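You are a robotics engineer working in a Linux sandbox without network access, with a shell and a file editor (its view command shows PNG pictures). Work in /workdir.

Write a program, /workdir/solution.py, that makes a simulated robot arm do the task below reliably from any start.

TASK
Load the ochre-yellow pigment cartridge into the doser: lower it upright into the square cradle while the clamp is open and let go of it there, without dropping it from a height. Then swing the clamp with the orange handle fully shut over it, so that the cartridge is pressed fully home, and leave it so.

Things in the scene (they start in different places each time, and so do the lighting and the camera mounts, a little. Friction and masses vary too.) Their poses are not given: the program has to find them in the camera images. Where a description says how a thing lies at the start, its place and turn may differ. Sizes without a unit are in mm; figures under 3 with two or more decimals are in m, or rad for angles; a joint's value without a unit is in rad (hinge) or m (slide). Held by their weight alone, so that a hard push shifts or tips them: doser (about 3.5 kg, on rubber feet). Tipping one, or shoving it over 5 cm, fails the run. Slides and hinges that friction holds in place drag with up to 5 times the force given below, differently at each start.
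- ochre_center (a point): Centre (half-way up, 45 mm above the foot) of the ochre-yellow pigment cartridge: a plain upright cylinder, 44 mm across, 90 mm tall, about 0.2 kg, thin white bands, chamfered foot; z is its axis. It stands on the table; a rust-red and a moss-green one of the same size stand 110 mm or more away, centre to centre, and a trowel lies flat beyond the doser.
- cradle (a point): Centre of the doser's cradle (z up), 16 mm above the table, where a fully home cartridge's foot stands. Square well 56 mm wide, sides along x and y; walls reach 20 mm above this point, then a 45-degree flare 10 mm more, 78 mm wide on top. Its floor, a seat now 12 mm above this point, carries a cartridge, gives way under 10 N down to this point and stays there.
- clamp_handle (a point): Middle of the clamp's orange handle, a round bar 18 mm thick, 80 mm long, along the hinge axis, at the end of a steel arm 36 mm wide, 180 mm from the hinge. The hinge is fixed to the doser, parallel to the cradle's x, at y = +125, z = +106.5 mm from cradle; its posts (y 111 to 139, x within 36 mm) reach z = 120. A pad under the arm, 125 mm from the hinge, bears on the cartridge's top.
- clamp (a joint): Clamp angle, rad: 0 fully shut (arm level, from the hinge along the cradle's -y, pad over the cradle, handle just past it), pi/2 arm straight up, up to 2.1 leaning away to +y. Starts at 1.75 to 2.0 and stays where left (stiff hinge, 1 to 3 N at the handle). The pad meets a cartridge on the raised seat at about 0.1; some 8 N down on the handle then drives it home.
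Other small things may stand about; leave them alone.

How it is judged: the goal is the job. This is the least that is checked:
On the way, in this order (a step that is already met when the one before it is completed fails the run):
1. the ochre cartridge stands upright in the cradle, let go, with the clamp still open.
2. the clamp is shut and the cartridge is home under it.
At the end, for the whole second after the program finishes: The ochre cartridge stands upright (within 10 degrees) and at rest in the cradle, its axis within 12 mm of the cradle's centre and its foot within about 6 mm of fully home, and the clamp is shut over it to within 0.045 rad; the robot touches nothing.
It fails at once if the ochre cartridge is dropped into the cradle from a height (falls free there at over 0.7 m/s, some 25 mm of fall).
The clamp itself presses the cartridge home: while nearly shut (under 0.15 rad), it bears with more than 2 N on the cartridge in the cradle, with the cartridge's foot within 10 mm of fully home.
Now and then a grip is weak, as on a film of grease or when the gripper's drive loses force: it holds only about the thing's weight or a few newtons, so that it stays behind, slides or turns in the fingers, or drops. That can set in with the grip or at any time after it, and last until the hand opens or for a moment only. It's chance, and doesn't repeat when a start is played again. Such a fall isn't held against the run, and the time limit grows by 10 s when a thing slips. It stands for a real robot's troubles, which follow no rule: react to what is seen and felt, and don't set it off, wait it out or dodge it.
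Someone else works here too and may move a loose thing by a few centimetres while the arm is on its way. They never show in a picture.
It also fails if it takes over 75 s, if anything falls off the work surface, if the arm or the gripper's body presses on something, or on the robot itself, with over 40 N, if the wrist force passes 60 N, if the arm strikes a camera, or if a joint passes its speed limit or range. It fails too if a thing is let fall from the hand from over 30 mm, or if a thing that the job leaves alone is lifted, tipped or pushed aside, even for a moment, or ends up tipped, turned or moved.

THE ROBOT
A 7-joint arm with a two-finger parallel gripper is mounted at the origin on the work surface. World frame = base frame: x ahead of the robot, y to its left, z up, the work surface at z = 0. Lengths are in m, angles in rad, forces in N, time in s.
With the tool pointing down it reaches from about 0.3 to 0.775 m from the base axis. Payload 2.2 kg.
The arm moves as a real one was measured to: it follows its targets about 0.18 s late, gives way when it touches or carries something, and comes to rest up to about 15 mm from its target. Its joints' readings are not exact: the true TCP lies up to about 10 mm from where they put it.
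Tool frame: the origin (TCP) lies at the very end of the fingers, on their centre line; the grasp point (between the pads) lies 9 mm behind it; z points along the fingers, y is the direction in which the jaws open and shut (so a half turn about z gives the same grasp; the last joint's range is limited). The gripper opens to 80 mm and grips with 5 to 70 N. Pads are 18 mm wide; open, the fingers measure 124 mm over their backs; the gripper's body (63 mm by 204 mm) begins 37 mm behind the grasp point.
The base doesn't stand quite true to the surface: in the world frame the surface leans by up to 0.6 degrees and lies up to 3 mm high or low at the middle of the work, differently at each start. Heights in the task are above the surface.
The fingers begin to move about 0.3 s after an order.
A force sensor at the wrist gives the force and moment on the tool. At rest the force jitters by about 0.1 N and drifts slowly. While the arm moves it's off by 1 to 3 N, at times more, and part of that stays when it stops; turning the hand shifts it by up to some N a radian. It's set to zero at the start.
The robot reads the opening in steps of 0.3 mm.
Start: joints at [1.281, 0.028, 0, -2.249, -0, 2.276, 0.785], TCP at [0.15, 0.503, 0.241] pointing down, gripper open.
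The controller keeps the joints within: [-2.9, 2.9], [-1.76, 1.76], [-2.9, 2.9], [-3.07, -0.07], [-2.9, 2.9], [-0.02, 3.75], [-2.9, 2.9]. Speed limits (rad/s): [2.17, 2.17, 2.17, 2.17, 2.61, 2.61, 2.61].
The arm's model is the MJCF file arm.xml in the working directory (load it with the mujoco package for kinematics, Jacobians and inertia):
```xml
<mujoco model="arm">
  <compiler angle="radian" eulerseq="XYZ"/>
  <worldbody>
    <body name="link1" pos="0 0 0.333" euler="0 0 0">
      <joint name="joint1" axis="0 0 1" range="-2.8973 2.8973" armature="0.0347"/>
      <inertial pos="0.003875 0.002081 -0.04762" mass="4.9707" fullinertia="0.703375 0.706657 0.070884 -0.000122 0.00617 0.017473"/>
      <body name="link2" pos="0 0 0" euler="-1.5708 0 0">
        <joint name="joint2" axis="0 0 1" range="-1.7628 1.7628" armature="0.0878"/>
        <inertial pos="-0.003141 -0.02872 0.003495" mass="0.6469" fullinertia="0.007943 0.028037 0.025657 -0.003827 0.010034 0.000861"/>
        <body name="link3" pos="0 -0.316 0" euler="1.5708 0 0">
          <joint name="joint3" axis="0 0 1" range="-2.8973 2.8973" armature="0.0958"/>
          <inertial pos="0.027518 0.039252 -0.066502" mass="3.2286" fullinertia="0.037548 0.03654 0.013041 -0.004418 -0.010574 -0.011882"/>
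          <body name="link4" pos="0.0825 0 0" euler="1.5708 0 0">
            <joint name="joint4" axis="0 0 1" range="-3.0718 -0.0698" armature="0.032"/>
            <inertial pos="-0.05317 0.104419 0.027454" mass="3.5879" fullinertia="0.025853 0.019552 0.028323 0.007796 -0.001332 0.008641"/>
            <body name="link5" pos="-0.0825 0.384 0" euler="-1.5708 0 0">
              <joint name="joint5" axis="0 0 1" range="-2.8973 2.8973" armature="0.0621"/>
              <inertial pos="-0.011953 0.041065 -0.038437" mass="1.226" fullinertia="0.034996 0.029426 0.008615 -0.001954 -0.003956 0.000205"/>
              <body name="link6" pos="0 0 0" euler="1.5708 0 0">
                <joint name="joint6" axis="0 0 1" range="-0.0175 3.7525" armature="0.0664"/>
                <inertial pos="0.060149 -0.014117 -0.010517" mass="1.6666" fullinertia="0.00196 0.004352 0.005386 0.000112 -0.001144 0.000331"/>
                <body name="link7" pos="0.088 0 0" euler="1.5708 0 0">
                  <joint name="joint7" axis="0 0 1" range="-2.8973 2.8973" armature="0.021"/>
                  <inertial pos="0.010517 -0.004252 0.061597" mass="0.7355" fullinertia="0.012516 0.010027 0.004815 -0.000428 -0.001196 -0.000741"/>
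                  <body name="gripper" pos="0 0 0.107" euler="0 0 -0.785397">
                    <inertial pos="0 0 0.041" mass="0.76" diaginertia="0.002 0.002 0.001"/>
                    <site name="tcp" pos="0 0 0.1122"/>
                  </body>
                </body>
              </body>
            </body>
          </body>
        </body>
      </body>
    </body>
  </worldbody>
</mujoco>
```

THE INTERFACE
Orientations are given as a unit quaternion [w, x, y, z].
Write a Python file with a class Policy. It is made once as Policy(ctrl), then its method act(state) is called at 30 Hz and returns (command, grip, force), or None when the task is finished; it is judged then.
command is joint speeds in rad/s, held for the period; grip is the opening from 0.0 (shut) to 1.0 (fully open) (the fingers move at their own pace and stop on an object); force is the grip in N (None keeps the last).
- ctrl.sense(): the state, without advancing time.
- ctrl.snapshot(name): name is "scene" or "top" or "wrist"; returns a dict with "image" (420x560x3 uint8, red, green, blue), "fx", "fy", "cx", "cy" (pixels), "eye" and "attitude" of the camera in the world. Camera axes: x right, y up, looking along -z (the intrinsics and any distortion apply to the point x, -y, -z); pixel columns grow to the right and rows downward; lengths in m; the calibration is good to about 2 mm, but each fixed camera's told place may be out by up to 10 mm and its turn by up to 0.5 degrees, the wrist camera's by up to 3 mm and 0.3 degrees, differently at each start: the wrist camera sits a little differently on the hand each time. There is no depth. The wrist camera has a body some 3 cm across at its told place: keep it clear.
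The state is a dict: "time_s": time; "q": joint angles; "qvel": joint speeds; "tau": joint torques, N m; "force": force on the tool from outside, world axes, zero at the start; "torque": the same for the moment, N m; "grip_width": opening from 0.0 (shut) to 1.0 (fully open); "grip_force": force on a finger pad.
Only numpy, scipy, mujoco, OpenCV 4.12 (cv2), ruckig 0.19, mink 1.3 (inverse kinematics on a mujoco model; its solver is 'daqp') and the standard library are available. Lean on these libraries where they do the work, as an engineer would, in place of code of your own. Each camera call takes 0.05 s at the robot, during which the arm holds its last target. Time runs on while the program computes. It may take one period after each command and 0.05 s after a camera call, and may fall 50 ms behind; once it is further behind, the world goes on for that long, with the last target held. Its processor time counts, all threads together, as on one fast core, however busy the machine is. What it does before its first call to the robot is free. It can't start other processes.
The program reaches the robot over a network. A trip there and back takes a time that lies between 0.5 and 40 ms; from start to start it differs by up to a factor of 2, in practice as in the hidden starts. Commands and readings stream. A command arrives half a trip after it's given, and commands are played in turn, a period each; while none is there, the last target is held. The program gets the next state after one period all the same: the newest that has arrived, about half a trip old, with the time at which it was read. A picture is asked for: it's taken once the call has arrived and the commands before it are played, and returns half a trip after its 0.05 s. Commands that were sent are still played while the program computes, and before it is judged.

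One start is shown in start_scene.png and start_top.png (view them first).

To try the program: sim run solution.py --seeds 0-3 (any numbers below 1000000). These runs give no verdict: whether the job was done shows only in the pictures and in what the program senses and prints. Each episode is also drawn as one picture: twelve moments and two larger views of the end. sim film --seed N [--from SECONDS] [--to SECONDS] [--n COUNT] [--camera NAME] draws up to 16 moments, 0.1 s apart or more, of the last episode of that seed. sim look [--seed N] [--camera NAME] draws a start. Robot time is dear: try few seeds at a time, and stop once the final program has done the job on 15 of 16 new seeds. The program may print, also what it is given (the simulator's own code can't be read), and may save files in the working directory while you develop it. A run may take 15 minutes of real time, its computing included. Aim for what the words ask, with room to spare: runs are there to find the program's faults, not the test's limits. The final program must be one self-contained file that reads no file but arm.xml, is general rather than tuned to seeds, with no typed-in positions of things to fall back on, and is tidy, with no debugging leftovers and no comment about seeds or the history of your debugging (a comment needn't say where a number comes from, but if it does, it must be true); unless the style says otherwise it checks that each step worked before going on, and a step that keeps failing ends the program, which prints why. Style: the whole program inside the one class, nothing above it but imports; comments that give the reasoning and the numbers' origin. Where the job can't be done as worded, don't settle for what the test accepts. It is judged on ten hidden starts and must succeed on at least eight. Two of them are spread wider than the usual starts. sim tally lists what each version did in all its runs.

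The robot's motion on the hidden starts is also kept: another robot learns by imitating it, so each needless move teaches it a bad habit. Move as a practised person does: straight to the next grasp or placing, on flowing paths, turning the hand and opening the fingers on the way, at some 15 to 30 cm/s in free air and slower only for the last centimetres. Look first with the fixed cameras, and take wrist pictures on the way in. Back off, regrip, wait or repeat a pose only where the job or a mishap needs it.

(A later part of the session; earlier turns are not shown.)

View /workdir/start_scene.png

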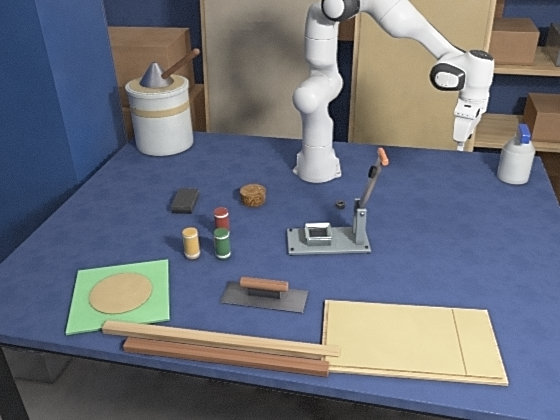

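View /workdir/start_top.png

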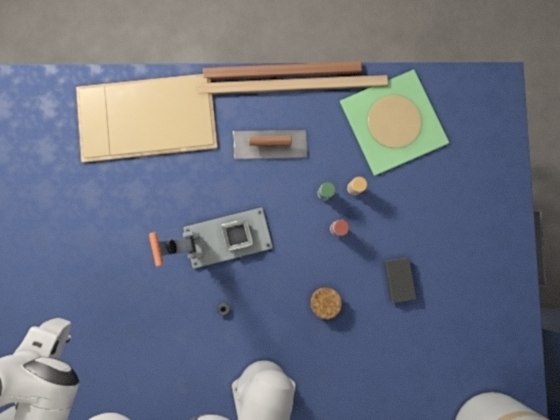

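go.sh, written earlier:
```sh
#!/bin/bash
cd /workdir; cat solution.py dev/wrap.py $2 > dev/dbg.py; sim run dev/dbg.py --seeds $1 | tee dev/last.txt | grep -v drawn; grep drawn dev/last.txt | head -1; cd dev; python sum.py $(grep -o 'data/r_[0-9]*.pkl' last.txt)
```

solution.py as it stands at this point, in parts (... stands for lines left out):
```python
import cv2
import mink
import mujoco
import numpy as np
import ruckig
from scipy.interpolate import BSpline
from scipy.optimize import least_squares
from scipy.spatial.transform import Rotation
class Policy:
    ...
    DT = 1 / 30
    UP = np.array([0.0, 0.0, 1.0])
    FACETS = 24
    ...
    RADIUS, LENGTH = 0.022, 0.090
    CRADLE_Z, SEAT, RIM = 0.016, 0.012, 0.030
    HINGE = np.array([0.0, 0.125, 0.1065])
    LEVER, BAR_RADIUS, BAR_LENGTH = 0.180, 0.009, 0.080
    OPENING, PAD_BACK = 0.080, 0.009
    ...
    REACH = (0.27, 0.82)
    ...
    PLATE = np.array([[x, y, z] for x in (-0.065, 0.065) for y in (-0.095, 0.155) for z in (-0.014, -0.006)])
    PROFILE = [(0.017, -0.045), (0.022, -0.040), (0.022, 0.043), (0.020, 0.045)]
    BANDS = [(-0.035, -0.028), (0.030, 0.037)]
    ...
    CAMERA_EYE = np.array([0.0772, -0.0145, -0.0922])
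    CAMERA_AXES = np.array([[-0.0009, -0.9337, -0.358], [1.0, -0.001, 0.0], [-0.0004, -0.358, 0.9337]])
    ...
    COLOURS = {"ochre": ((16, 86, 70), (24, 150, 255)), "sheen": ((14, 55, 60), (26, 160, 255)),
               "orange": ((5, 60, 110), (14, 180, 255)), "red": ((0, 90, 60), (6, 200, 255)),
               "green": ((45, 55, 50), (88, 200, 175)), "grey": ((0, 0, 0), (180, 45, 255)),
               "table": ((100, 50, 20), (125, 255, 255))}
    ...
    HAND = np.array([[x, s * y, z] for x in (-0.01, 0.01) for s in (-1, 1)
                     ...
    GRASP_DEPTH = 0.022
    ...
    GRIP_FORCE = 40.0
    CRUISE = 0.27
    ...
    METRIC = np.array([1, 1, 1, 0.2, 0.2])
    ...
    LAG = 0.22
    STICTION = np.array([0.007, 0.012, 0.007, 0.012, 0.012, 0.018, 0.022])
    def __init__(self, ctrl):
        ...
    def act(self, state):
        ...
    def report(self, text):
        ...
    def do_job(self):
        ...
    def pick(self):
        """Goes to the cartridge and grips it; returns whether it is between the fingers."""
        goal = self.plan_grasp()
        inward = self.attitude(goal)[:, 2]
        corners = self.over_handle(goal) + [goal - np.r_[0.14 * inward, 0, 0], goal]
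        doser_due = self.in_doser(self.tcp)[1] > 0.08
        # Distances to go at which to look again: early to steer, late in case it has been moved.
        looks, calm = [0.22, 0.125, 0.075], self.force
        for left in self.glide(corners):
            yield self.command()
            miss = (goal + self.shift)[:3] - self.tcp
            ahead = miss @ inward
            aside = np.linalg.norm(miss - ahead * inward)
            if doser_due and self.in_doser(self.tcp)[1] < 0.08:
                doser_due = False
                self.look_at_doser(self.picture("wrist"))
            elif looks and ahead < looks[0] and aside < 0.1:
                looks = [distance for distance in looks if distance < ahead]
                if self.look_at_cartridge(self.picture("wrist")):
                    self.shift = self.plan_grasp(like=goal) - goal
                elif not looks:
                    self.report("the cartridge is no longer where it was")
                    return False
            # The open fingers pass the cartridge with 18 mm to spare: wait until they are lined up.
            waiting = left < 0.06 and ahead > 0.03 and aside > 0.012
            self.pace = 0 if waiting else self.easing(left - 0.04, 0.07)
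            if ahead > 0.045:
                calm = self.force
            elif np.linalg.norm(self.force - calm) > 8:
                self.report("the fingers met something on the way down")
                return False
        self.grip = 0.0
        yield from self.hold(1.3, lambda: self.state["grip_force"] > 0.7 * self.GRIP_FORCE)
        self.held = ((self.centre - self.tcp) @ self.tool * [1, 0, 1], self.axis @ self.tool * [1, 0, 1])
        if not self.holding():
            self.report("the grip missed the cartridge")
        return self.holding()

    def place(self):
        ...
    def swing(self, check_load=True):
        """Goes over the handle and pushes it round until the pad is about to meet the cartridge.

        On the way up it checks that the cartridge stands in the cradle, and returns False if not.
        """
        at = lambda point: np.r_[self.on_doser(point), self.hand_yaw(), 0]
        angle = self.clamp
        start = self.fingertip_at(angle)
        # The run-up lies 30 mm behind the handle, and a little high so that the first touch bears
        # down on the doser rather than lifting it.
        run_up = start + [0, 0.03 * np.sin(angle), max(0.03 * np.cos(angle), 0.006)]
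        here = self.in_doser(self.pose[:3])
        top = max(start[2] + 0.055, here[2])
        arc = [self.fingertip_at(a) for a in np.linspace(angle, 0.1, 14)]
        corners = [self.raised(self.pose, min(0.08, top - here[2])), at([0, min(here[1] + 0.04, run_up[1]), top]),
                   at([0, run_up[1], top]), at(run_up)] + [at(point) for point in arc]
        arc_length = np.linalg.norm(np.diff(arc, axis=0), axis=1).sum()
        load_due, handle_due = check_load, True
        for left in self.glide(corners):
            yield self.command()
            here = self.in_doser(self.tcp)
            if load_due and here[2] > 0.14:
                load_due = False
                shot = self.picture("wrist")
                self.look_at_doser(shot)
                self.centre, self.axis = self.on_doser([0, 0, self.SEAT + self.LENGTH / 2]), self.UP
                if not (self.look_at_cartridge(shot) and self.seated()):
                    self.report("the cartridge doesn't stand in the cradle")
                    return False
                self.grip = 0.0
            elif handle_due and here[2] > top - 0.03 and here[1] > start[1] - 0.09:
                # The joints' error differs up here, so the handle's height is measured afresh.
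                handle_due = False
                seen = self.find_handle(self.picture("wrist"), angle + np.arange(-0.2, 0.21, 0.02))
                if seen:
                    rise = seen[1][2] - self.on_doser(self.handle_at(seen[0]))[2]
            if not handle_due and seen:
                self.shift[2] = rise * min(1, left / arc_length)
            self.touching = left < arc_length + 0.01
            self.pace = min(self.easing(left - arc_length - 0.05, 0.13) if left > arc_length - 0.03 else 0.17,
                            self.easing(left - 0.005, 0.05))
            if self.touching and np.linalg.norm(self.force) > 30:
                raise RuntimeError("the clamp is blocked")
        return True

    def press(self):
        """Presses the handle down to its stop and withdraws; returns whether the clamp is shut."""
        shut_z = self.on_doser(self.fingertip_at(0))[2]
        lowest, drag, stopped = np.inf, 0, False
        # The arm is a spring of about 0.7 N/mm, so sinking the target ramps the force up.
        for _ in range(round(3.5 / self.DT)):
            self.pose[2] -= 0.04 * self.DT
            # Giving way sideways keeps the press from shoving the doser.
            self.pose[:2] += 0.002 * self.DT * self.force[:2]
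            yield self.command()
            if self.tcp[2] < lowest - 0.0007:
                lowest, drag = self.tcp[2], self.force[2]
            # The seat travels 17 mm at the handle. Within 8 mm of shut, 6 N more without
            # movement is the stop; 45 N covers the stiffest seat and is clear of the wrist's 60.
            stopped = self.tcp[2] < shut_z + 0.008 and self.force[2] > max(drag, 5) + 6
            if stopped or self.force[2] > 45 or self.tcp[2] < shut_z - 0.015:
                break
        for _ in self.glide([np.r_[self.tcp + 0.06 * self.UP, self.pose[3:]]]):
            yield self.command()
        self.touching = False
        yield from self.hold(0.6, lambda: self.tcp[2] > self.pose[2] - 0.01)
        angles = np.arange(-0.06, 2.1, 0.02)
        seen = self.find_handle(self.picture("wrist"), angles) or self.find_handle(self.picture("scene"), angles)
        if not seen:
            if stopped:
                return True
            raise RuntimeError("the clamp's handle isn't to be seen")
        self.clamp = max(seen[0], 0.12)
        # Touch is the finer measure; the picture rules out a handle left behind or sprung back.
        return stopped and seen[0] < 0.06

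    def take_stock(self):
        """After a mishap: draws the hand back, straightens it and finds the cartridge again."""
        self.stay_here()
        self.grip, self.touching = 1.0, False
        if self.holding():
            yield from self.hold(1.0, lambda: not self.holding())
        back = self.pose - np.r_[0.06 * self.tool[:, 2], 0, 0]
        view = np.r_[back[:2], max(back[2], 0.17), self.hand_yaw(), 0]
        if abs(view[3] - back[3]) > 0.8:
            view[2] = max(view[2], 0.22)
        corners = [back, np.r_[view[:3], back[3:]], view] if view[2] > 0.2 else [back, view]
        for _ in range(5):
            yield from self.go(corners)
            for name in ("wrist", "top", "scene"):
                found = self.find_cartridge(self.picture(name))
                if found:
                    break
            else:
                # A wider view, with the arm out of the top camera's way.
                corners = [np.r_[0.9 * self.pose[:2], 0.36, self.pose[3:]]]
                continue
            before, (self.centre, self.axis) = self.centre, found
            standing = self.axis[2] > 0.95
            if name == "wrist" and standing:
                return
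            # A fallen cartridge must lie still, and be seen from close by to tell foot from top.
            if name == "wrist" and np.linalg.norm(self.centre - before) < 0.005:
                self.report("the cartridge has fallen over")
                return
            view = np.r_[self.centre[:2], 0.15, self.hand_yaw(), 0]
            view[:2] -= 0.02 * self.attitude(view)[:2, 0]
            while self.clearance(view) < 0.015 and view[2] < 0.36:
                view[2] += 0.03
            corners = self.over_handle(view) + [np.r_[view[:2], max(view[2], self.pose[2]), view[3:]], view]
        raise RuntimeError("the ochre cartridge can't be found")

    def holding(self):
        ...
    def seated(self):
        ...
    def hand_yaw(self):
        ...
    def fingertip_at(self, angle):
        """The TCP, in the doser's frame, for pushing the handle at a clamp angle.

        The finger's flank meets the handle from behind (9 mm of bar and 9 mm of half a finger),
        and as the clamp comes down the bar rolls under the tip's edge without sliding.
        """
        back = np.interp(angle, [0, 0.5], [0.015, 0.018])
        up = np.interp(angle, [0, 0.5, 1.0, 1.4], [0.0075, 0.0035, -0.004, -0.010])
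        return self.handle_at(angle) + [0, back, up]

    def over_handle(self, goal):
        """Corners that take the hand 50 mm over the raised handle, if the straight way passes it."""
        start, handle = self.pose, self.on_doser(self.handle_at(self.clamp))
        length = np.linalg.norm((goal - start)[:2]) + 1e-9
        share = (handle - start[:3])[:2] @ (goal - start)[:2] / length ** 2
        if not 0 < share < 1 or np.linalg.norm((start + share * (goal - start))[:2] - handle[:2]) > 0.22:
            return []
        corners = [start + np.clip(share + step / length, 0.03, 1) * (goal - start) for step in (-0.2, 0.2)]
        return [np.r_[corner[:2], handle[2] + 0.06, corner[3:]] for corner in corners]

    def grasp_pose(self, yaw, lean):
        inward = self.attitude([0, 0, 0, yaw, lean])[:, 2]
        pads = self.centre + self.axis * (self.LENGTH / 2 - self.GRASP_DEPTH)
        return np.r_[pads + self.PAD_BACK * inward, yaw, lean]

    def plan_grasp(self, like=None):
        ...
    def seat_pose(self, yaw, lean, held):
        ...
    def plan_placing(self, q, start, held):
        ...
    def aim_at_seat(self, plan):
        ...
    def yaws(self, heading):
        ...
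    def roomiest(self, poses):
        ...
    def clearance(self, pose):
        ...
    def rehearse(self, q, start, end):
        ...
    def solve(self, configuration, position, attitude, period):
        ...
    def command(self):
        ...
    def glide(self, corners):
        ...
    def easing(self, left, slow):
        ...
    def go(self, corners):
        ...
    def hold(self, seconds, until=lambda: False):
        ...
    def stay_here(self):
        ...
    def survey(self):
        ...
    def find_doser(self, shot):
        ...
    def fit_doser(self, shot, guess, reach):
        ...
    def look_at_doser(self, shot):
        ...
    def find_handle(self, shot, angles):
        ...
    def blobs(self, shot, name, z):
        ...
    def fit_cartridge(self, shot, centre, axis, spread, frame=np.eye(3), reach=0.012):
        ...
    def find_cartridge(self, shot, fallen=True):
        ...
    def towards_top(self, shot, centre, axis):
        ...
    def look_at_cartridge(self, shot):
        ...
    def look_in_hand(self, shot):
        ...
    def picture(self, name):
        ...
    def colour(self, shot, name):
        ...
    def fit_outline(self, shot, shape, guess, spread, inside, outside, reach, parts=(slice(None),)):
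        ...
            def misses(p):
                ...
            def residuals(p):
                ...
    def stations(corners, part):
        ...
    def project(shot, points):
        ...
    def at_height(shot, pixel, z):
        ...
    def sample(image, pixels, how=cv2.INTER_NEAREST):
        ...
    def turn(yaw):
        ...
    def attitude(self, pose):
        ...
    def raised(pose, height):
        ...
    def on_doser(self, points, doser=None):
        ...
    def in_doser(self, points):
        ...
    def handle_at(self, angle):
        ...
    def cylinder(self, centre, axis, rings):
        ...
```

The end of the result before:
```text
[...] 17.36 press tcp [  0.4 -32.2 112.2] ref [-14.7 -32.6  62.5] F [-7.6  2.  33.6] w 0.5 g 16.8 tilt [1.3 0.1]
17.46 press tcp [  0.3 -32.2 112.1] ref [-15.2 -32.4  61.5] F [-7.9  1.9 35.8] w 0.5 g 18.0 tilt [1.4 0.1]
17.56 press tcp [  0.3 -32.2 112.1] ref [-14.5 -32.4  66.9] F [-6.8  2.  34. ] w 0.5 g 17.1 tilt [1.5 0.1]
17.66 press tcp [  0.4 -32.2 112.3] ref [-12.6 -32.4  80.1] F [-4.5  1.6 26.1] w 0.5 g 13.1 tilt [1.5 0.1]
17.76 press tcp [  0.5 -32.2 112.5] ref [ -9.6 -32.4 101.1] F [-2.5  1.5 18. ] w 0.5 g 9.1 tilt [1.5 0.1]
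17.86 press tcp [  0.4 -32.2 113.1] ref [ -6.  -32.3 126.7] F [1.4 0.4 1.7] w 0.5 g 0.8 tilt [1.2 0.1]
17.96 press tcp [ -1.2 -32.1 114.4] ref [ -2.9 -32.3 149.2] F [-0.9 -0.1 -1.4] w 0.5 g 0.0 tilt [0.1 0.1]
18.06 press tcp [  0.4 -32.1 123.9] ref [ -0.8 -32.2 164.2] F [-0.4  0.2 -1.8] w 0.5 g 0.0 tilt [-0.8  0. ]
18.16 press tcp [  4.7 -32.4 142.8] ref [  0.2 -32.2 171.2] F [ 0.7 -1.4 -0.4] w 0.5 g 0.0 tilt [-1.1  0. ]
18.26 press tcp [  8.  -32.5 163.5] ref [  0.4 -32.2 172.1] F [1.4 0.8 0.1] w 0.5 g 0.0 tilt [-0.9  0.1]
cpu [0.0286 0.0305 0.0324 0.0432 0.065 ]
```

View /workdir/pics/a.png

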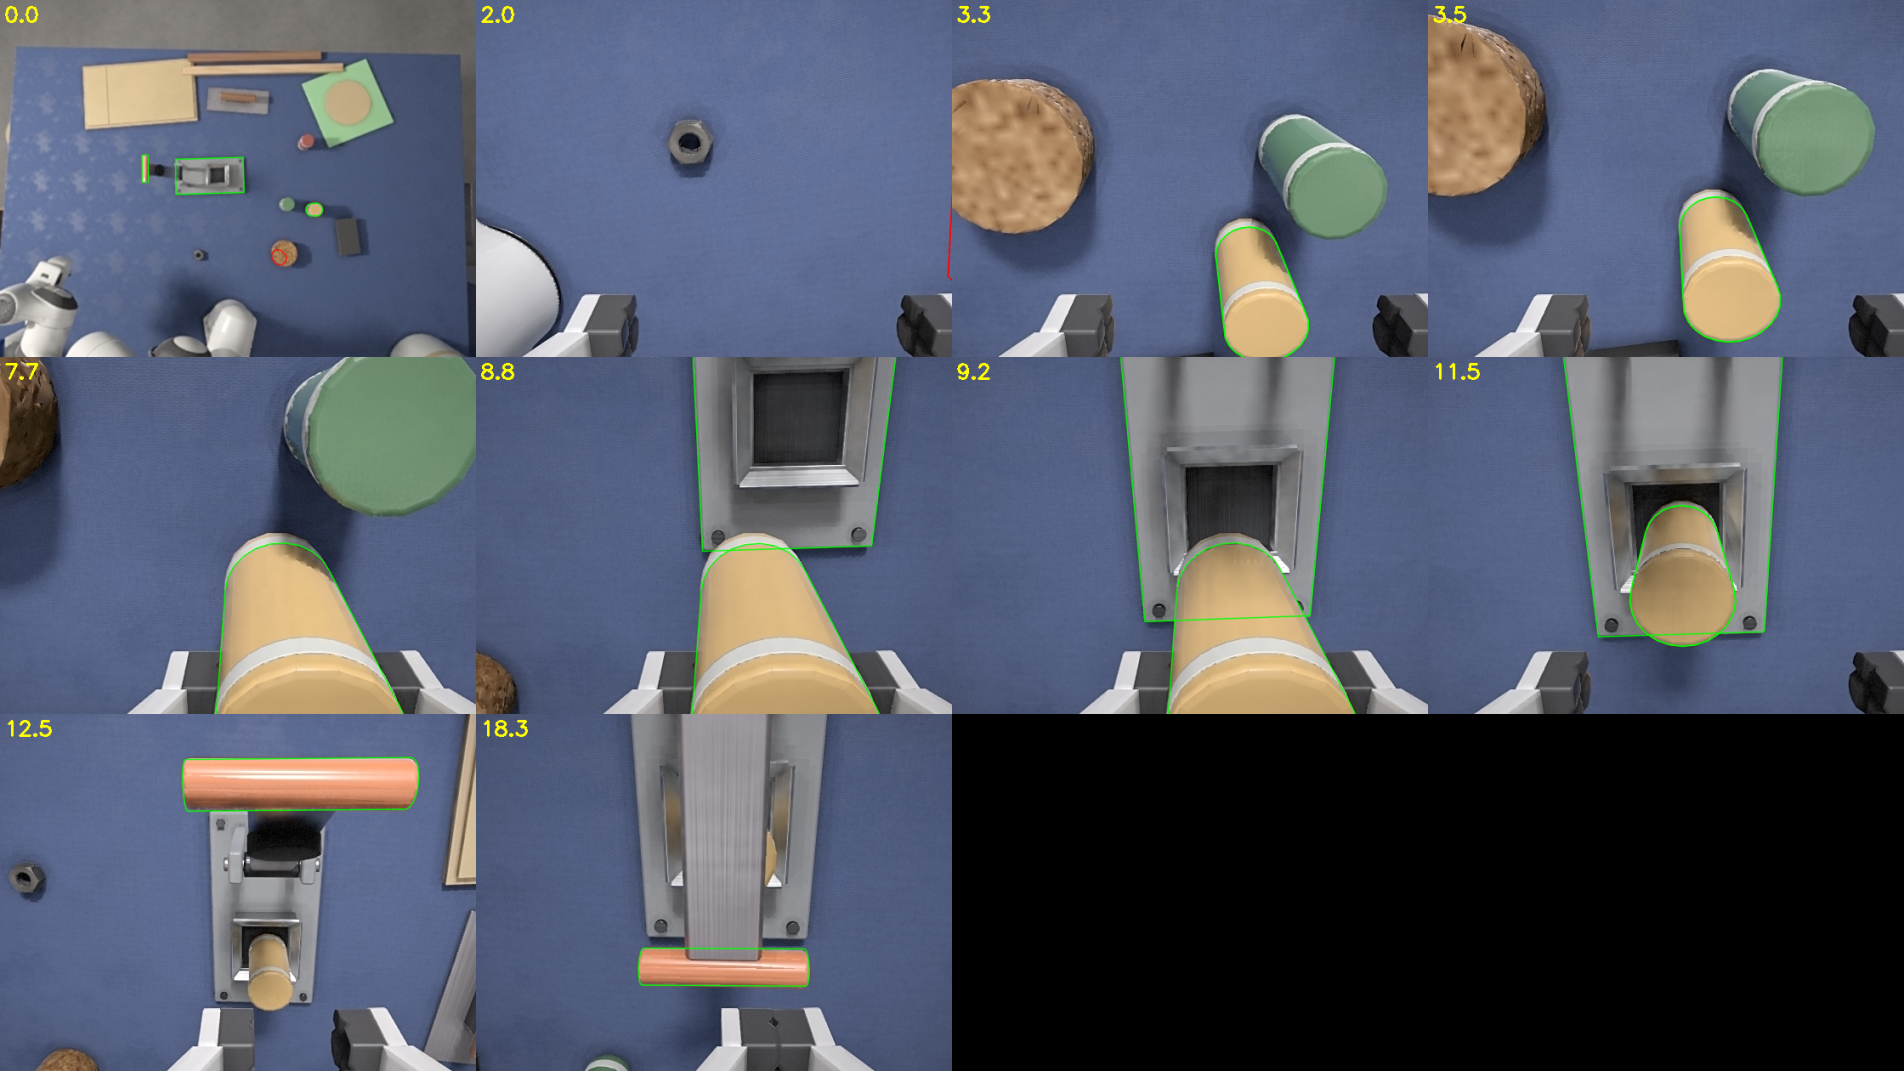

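```bash
cd /workdir; python - <<'E'
s=open('solution.py').read()
def rep(a,b):
    global s
    assert s.count(a)==1,(s.count(a),a); s=s.replace(a,b)
rep('''        corners = self.over_handle(goal) + [goal - np.r_[0.14 * inward, 0, 0], goal]
        doser_due = self.in_doser(self.tcp)[1] > 0.08
''','''        # The last stretch is straight; from close by it starts at the hand's own distance.
        run_in = np.clip(np.linalg.norm((goal - self.pose)[:3]), 0.07, 0.15)
        corners = self.past_clamp(goal) + [goal - np.r_[back * inward, 0, 0] for back in (run_in, 0.03, 0)]
        doser_due = self.in_doser(self.tcp)[1] > 0.08
''')
rep('''                doser_due = False
                self.look_at_doser(self.picture("wrist"))''','''                doser_due = False
                if abs(self.in_doser(self.tcp)[0]) < 0.2:
                    self.look_at_doser(self.picture("wrist"))''')
rep("self.easing(left - 0.04, 0.07)","self.easing(left - 0.025, 0.06)")
rep("[0.22, 0.125, 0.075]","[0.2, 0.125, 0.075]")
a=s.index("    def over_handle"); b=s.index("    def grasp_pose")
s=s[:a]+'''    def past_clamp(self, goal):
        """Corners for a way that passes the clamp: clear of the robot's base, and over the handle if near it."""
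        start, handle = self.pose, self.on_doser(self.handle_at(self.clamp))
        length = np.linalg.norm((goal - start)[:2]) + 1e-9
        share = (handle - start[:3])[:2] @ (goal - start)[:2] / length ** 2
        if not 0 < share < 1:
            return []
        corners = np.array([start + np.clip(share + step / length, 0.03, 0.9) * (goal - start) for step in (-0.2, 0.2)])
        corners[:, :2] *= np.maximum(1, 0.41 / np.linalg.norm(corners[:, :2], axis=1, keepdims=True))
        # Half the gripper's body and half the handle make 142 mm; the rest is for errors.
        near = np.linalg.norm(np.linspace(*corners)[:, :2] - handle[:2], axis=1).min() < 0.2
        corners[:, 2] = handle[2] + 0.06 if near else max(start[2], 0.22)
        return list(corners)

'''+s[b:]
s=s.replace("self.over_handle(","self.past_clamp(")
rep('''        back = np.interp(angle, [0, 0.5], [0.015, 0.018])
        up = np.interp(angle, [0, 0.5, 1.0, 1.4], [0.0075, 0.0035, -0.004, -0.010])''','''        back = np.interp(angle, [0, 0.5, 1.0], [0.006, 0.013, 0.018])
        up = np.interp(angle, [0, 0.5, 1.0, 1.4], [0.008, 0.007, -0.001, -0.008])''')
rep("np.linspace(angle, 0.1, 14)","np.linspace(angle, 0.06, 14)")
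rep("        lowest, drag, stopped = np.inf, 0, False\n","        heights, stopped = [], False\n")
a=s.index("            if self.tcp[2] < lowest"); b=s.index("            if stopped or self.force")
s=s[:a]+'''            heights.append(self.tcp[2])
            # The seat travels 15 mm at the handle, so a standstill of 0.25 s (some 6 N more) in the
            # last 7 mm is the stop. 45 N covers the stiffest seat and is clear of the wrist's 60.
            still = len(heights) > 8 and heights[-9] - heights[-1] < 0.0008
            stopped = still and self.tcp[2] < shut_z + 0.007 and self.force[2] > 14
'''+s[b:]
rep("stopped and seen[0] < 0.06","stopped and seen[0] < 0.045")
open('solution.py','w').write(s)
E
cat > dev/topple.py <<'E'

Wrapped = Policy
class Policy(Wrapped):
    done=False
    def pick(s):
        ok = yield from super().pick()
        if s.done or not ok: return ok
        s.done=True
        rng=np.random.default_rng(int(abs(s.centre[0])*1e6)+SALT)
        base=s.pose.copy(); cr=s.doser[:2]
        best=None
        for k in range(60):
            xy=base[:2]+rng.uniform(-.12,.12,2); yaw=base[3]+rng.uniform(-1.6,1.6); side=rng.choice([-1,1]); lean=side*.5
            R=s.attitude([0,0,0,yaw,lean]); foot=R@(s.held[0]-s.held[1]*.045)
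            p=np.r_[np.r_[xy,s.centre[2]-.045+.013]-foot,yaw,lean]
            tip=xy+side*.08*np.array([np.cos(yaw),np.sin(yaw)])
            gap=min(np.linalg.norm(o[:2]-z) for o in s.others for z in (xy,tip))
            l=[s.in_doser(np.r_[z,0]) for z in (xy,tip)]
            if s.clearance(p)>.01 and gap>.085 and .38<np.hypot(*xy)<.66 and all(a[1]<-.14 or abs(a[0])>.11 for a in l) and s.rehearse(s.ik.q,base,p) is not None: best=p; break
        print('topple',best)
        yield from s.go([s.raised(base,.14),s.raised(best,.14),s.raised(best,.03),best])
        s.grip=1.; yield from s.hold(1.0)
        return False
E
(echo "SALT=0"; cat dev/topple.py) > dev/tp.py; dev/go.sh 5-6 dev/tp.py
```

```text
seed 5: ran (13.37 s, 0.05 s of it while the program computed)
  peaks (forces smoothed over 0.04 s; joint_speed as a share of its limit): {'wrist_N': 11.84, 'joint_speed': 0.61}
  printed:
    topple [ 0.6765 -0.0221  0.0702  0.5871  0.5   ]
    12.0 s: the cartridge has fallen over
    12.0 s: giving up: the fallen cartridge lies where the hand can't get at it
    data/r_1799215009486929238.pkl
seed 6: ran (32.44 s, 0.1 s of it while the program computed)
  peaks (forces smoothed over 0.04 s; joint_speed as a share of its limit): {'wrist_N': 27.67, 'joint_speed': 0.74}
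  printed:
    topple [ 0.5699 -0.1547  0.0746  1.88   -0.5   ]
    11.1 s: the cartridge has fallen over
    31.1 s: the cartridge is home and the clamp is shut
    data/r_1799215025242116385.pkl
2 run
seed 5 drawn, picture: /workdir/pics/film_19_5.png
data/r_1799215009486929238.pkl T 12.0 pics 7 cpu 0.083 yaw -0.11 [ 0.5221 -0.025 ]
    0.0 pick       end [155.9  20.7  52.7] Fmin [-1.8 -2.1 -5.1] Fmax [2.7 2.1 4.5]  
    9.0 take_stock end [169.7  24.8 123.7] Fmin [-1.4 -1.4 -2.5] Fmax [2.3 1.5 5.1]  
   12.0            end [170.4  25.  125.4] Fmin [-0.3 -0.1  0.1] Fmax [-0.3 -0.1  0.1]  
  held []
  sup d0.00 d0.93 h0.80 c0.74 c0.39 d0.81 c0.76 c0.79 c0.81 c0.81 c0.87 c0.77 c0.19 c0.89 c0.87 c0.89 c0.05 c0.33 c0.08 c0.21 c0.85 c0.85 c0.85 c0.09 c0.19 c0.04
  handle [[1.811, 0.001, -0.0, -0.001]]
data/r_1799215025242116385.pkl T 31.1 pics 20 cpu 0.171 yaw -0.04 [0.4879 0.0994]
    0.0 pick       end [  86.8 -250.4   47.8] Fmin [-1.7 -1.8 -3.6] Fmax [1.9 1.7 2.4]  
    8.9 take_stock end [  97.7 -310.3  119.5] Fmin [-1.2 -1.4 -1.2] Fmax [0.6 1.6 1.7]  
   11.1 pick       end [  98.9 -257.2   -5.7] Fmin [-1.6 -3.8 -0.7] Fmax [1.7 0.9 2.2]  
   15.7 place      end [ 4.7  4.6 77.3] Fmin [-2.  -3.8 -3.7] Fmax [1.8 0.4 5.4] gmin 39 
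   19.8 take_stock end [  4.4 -15.1 124.3] Fmin [-1.4 -2.9 -2.5] Fmax [1.4 1.4 2. ]  
   24.5 swing      end [ -4.7 -37.1 126.9] Fmin [-3.9 -1.7 -1.7] Fmax [2.6 9.  5.9] mid F [-2.4  4.3 -0.8] 
   29.2 press      end [  1.1 -36.1 161.6] Fmin [-7.7 -0.8 -2.1] Fmax [ 0.6  6.7 27.5]  zmin 110.7
   31.1            end [  1.3 -36.  167.6] Fmin [-0.1 -0.4  1.2] Fmax [-0.1 -0.4  1.2]  
  held [(16.3, [10.0, 3.0, 5.0], [-0.84, -0.01]), (17.6, [10.0, 3.0, 5.0], [-0.84, -0.01]), (18.1, [10.0, 3.0, 5.0], [-0.84, -0.01]), (19.3, [10.0, 3.0, 5.0], [-0.84, -0.01])]
  sup d0.16 d0.00 d0.86 h0.86 c1.00 d0.94 c0.86 c0.91 c0.85 c0.82 c0.83 c0.83 c0.36 c0.30 c0.12 c0.14 c0.74 c0.74 c0.30 c0.24 c0.32 c0.32 c0.17 c0.75 c0.75 c0.18 c0.75 c0.74 c0.67 d0.62 c0.41 d0.62 c0.50 d0.00 d0.00 c0.45 c0.50 c0.14 c0.12 c0.12 c0.16 c0.11 c0.14 c0.00 c0.00 c0.00 c0.00 c0.00 c0.00 c0.00 c0.71 c0.59 c0.63 c0.11 c0.13 c0.14 c0.69 c0.55 c0.07 c0.10 c0.25 c0.24 c0.21 c0.13 d1.00 c0.55 c0.56 h0.77 h0.68
  handle [[1.807, 0.002, -0.0, -0.0], [1.786, 0.006, -0.0, -0.0], [-0.005, -0.002, 0.0, -0.0]]
```

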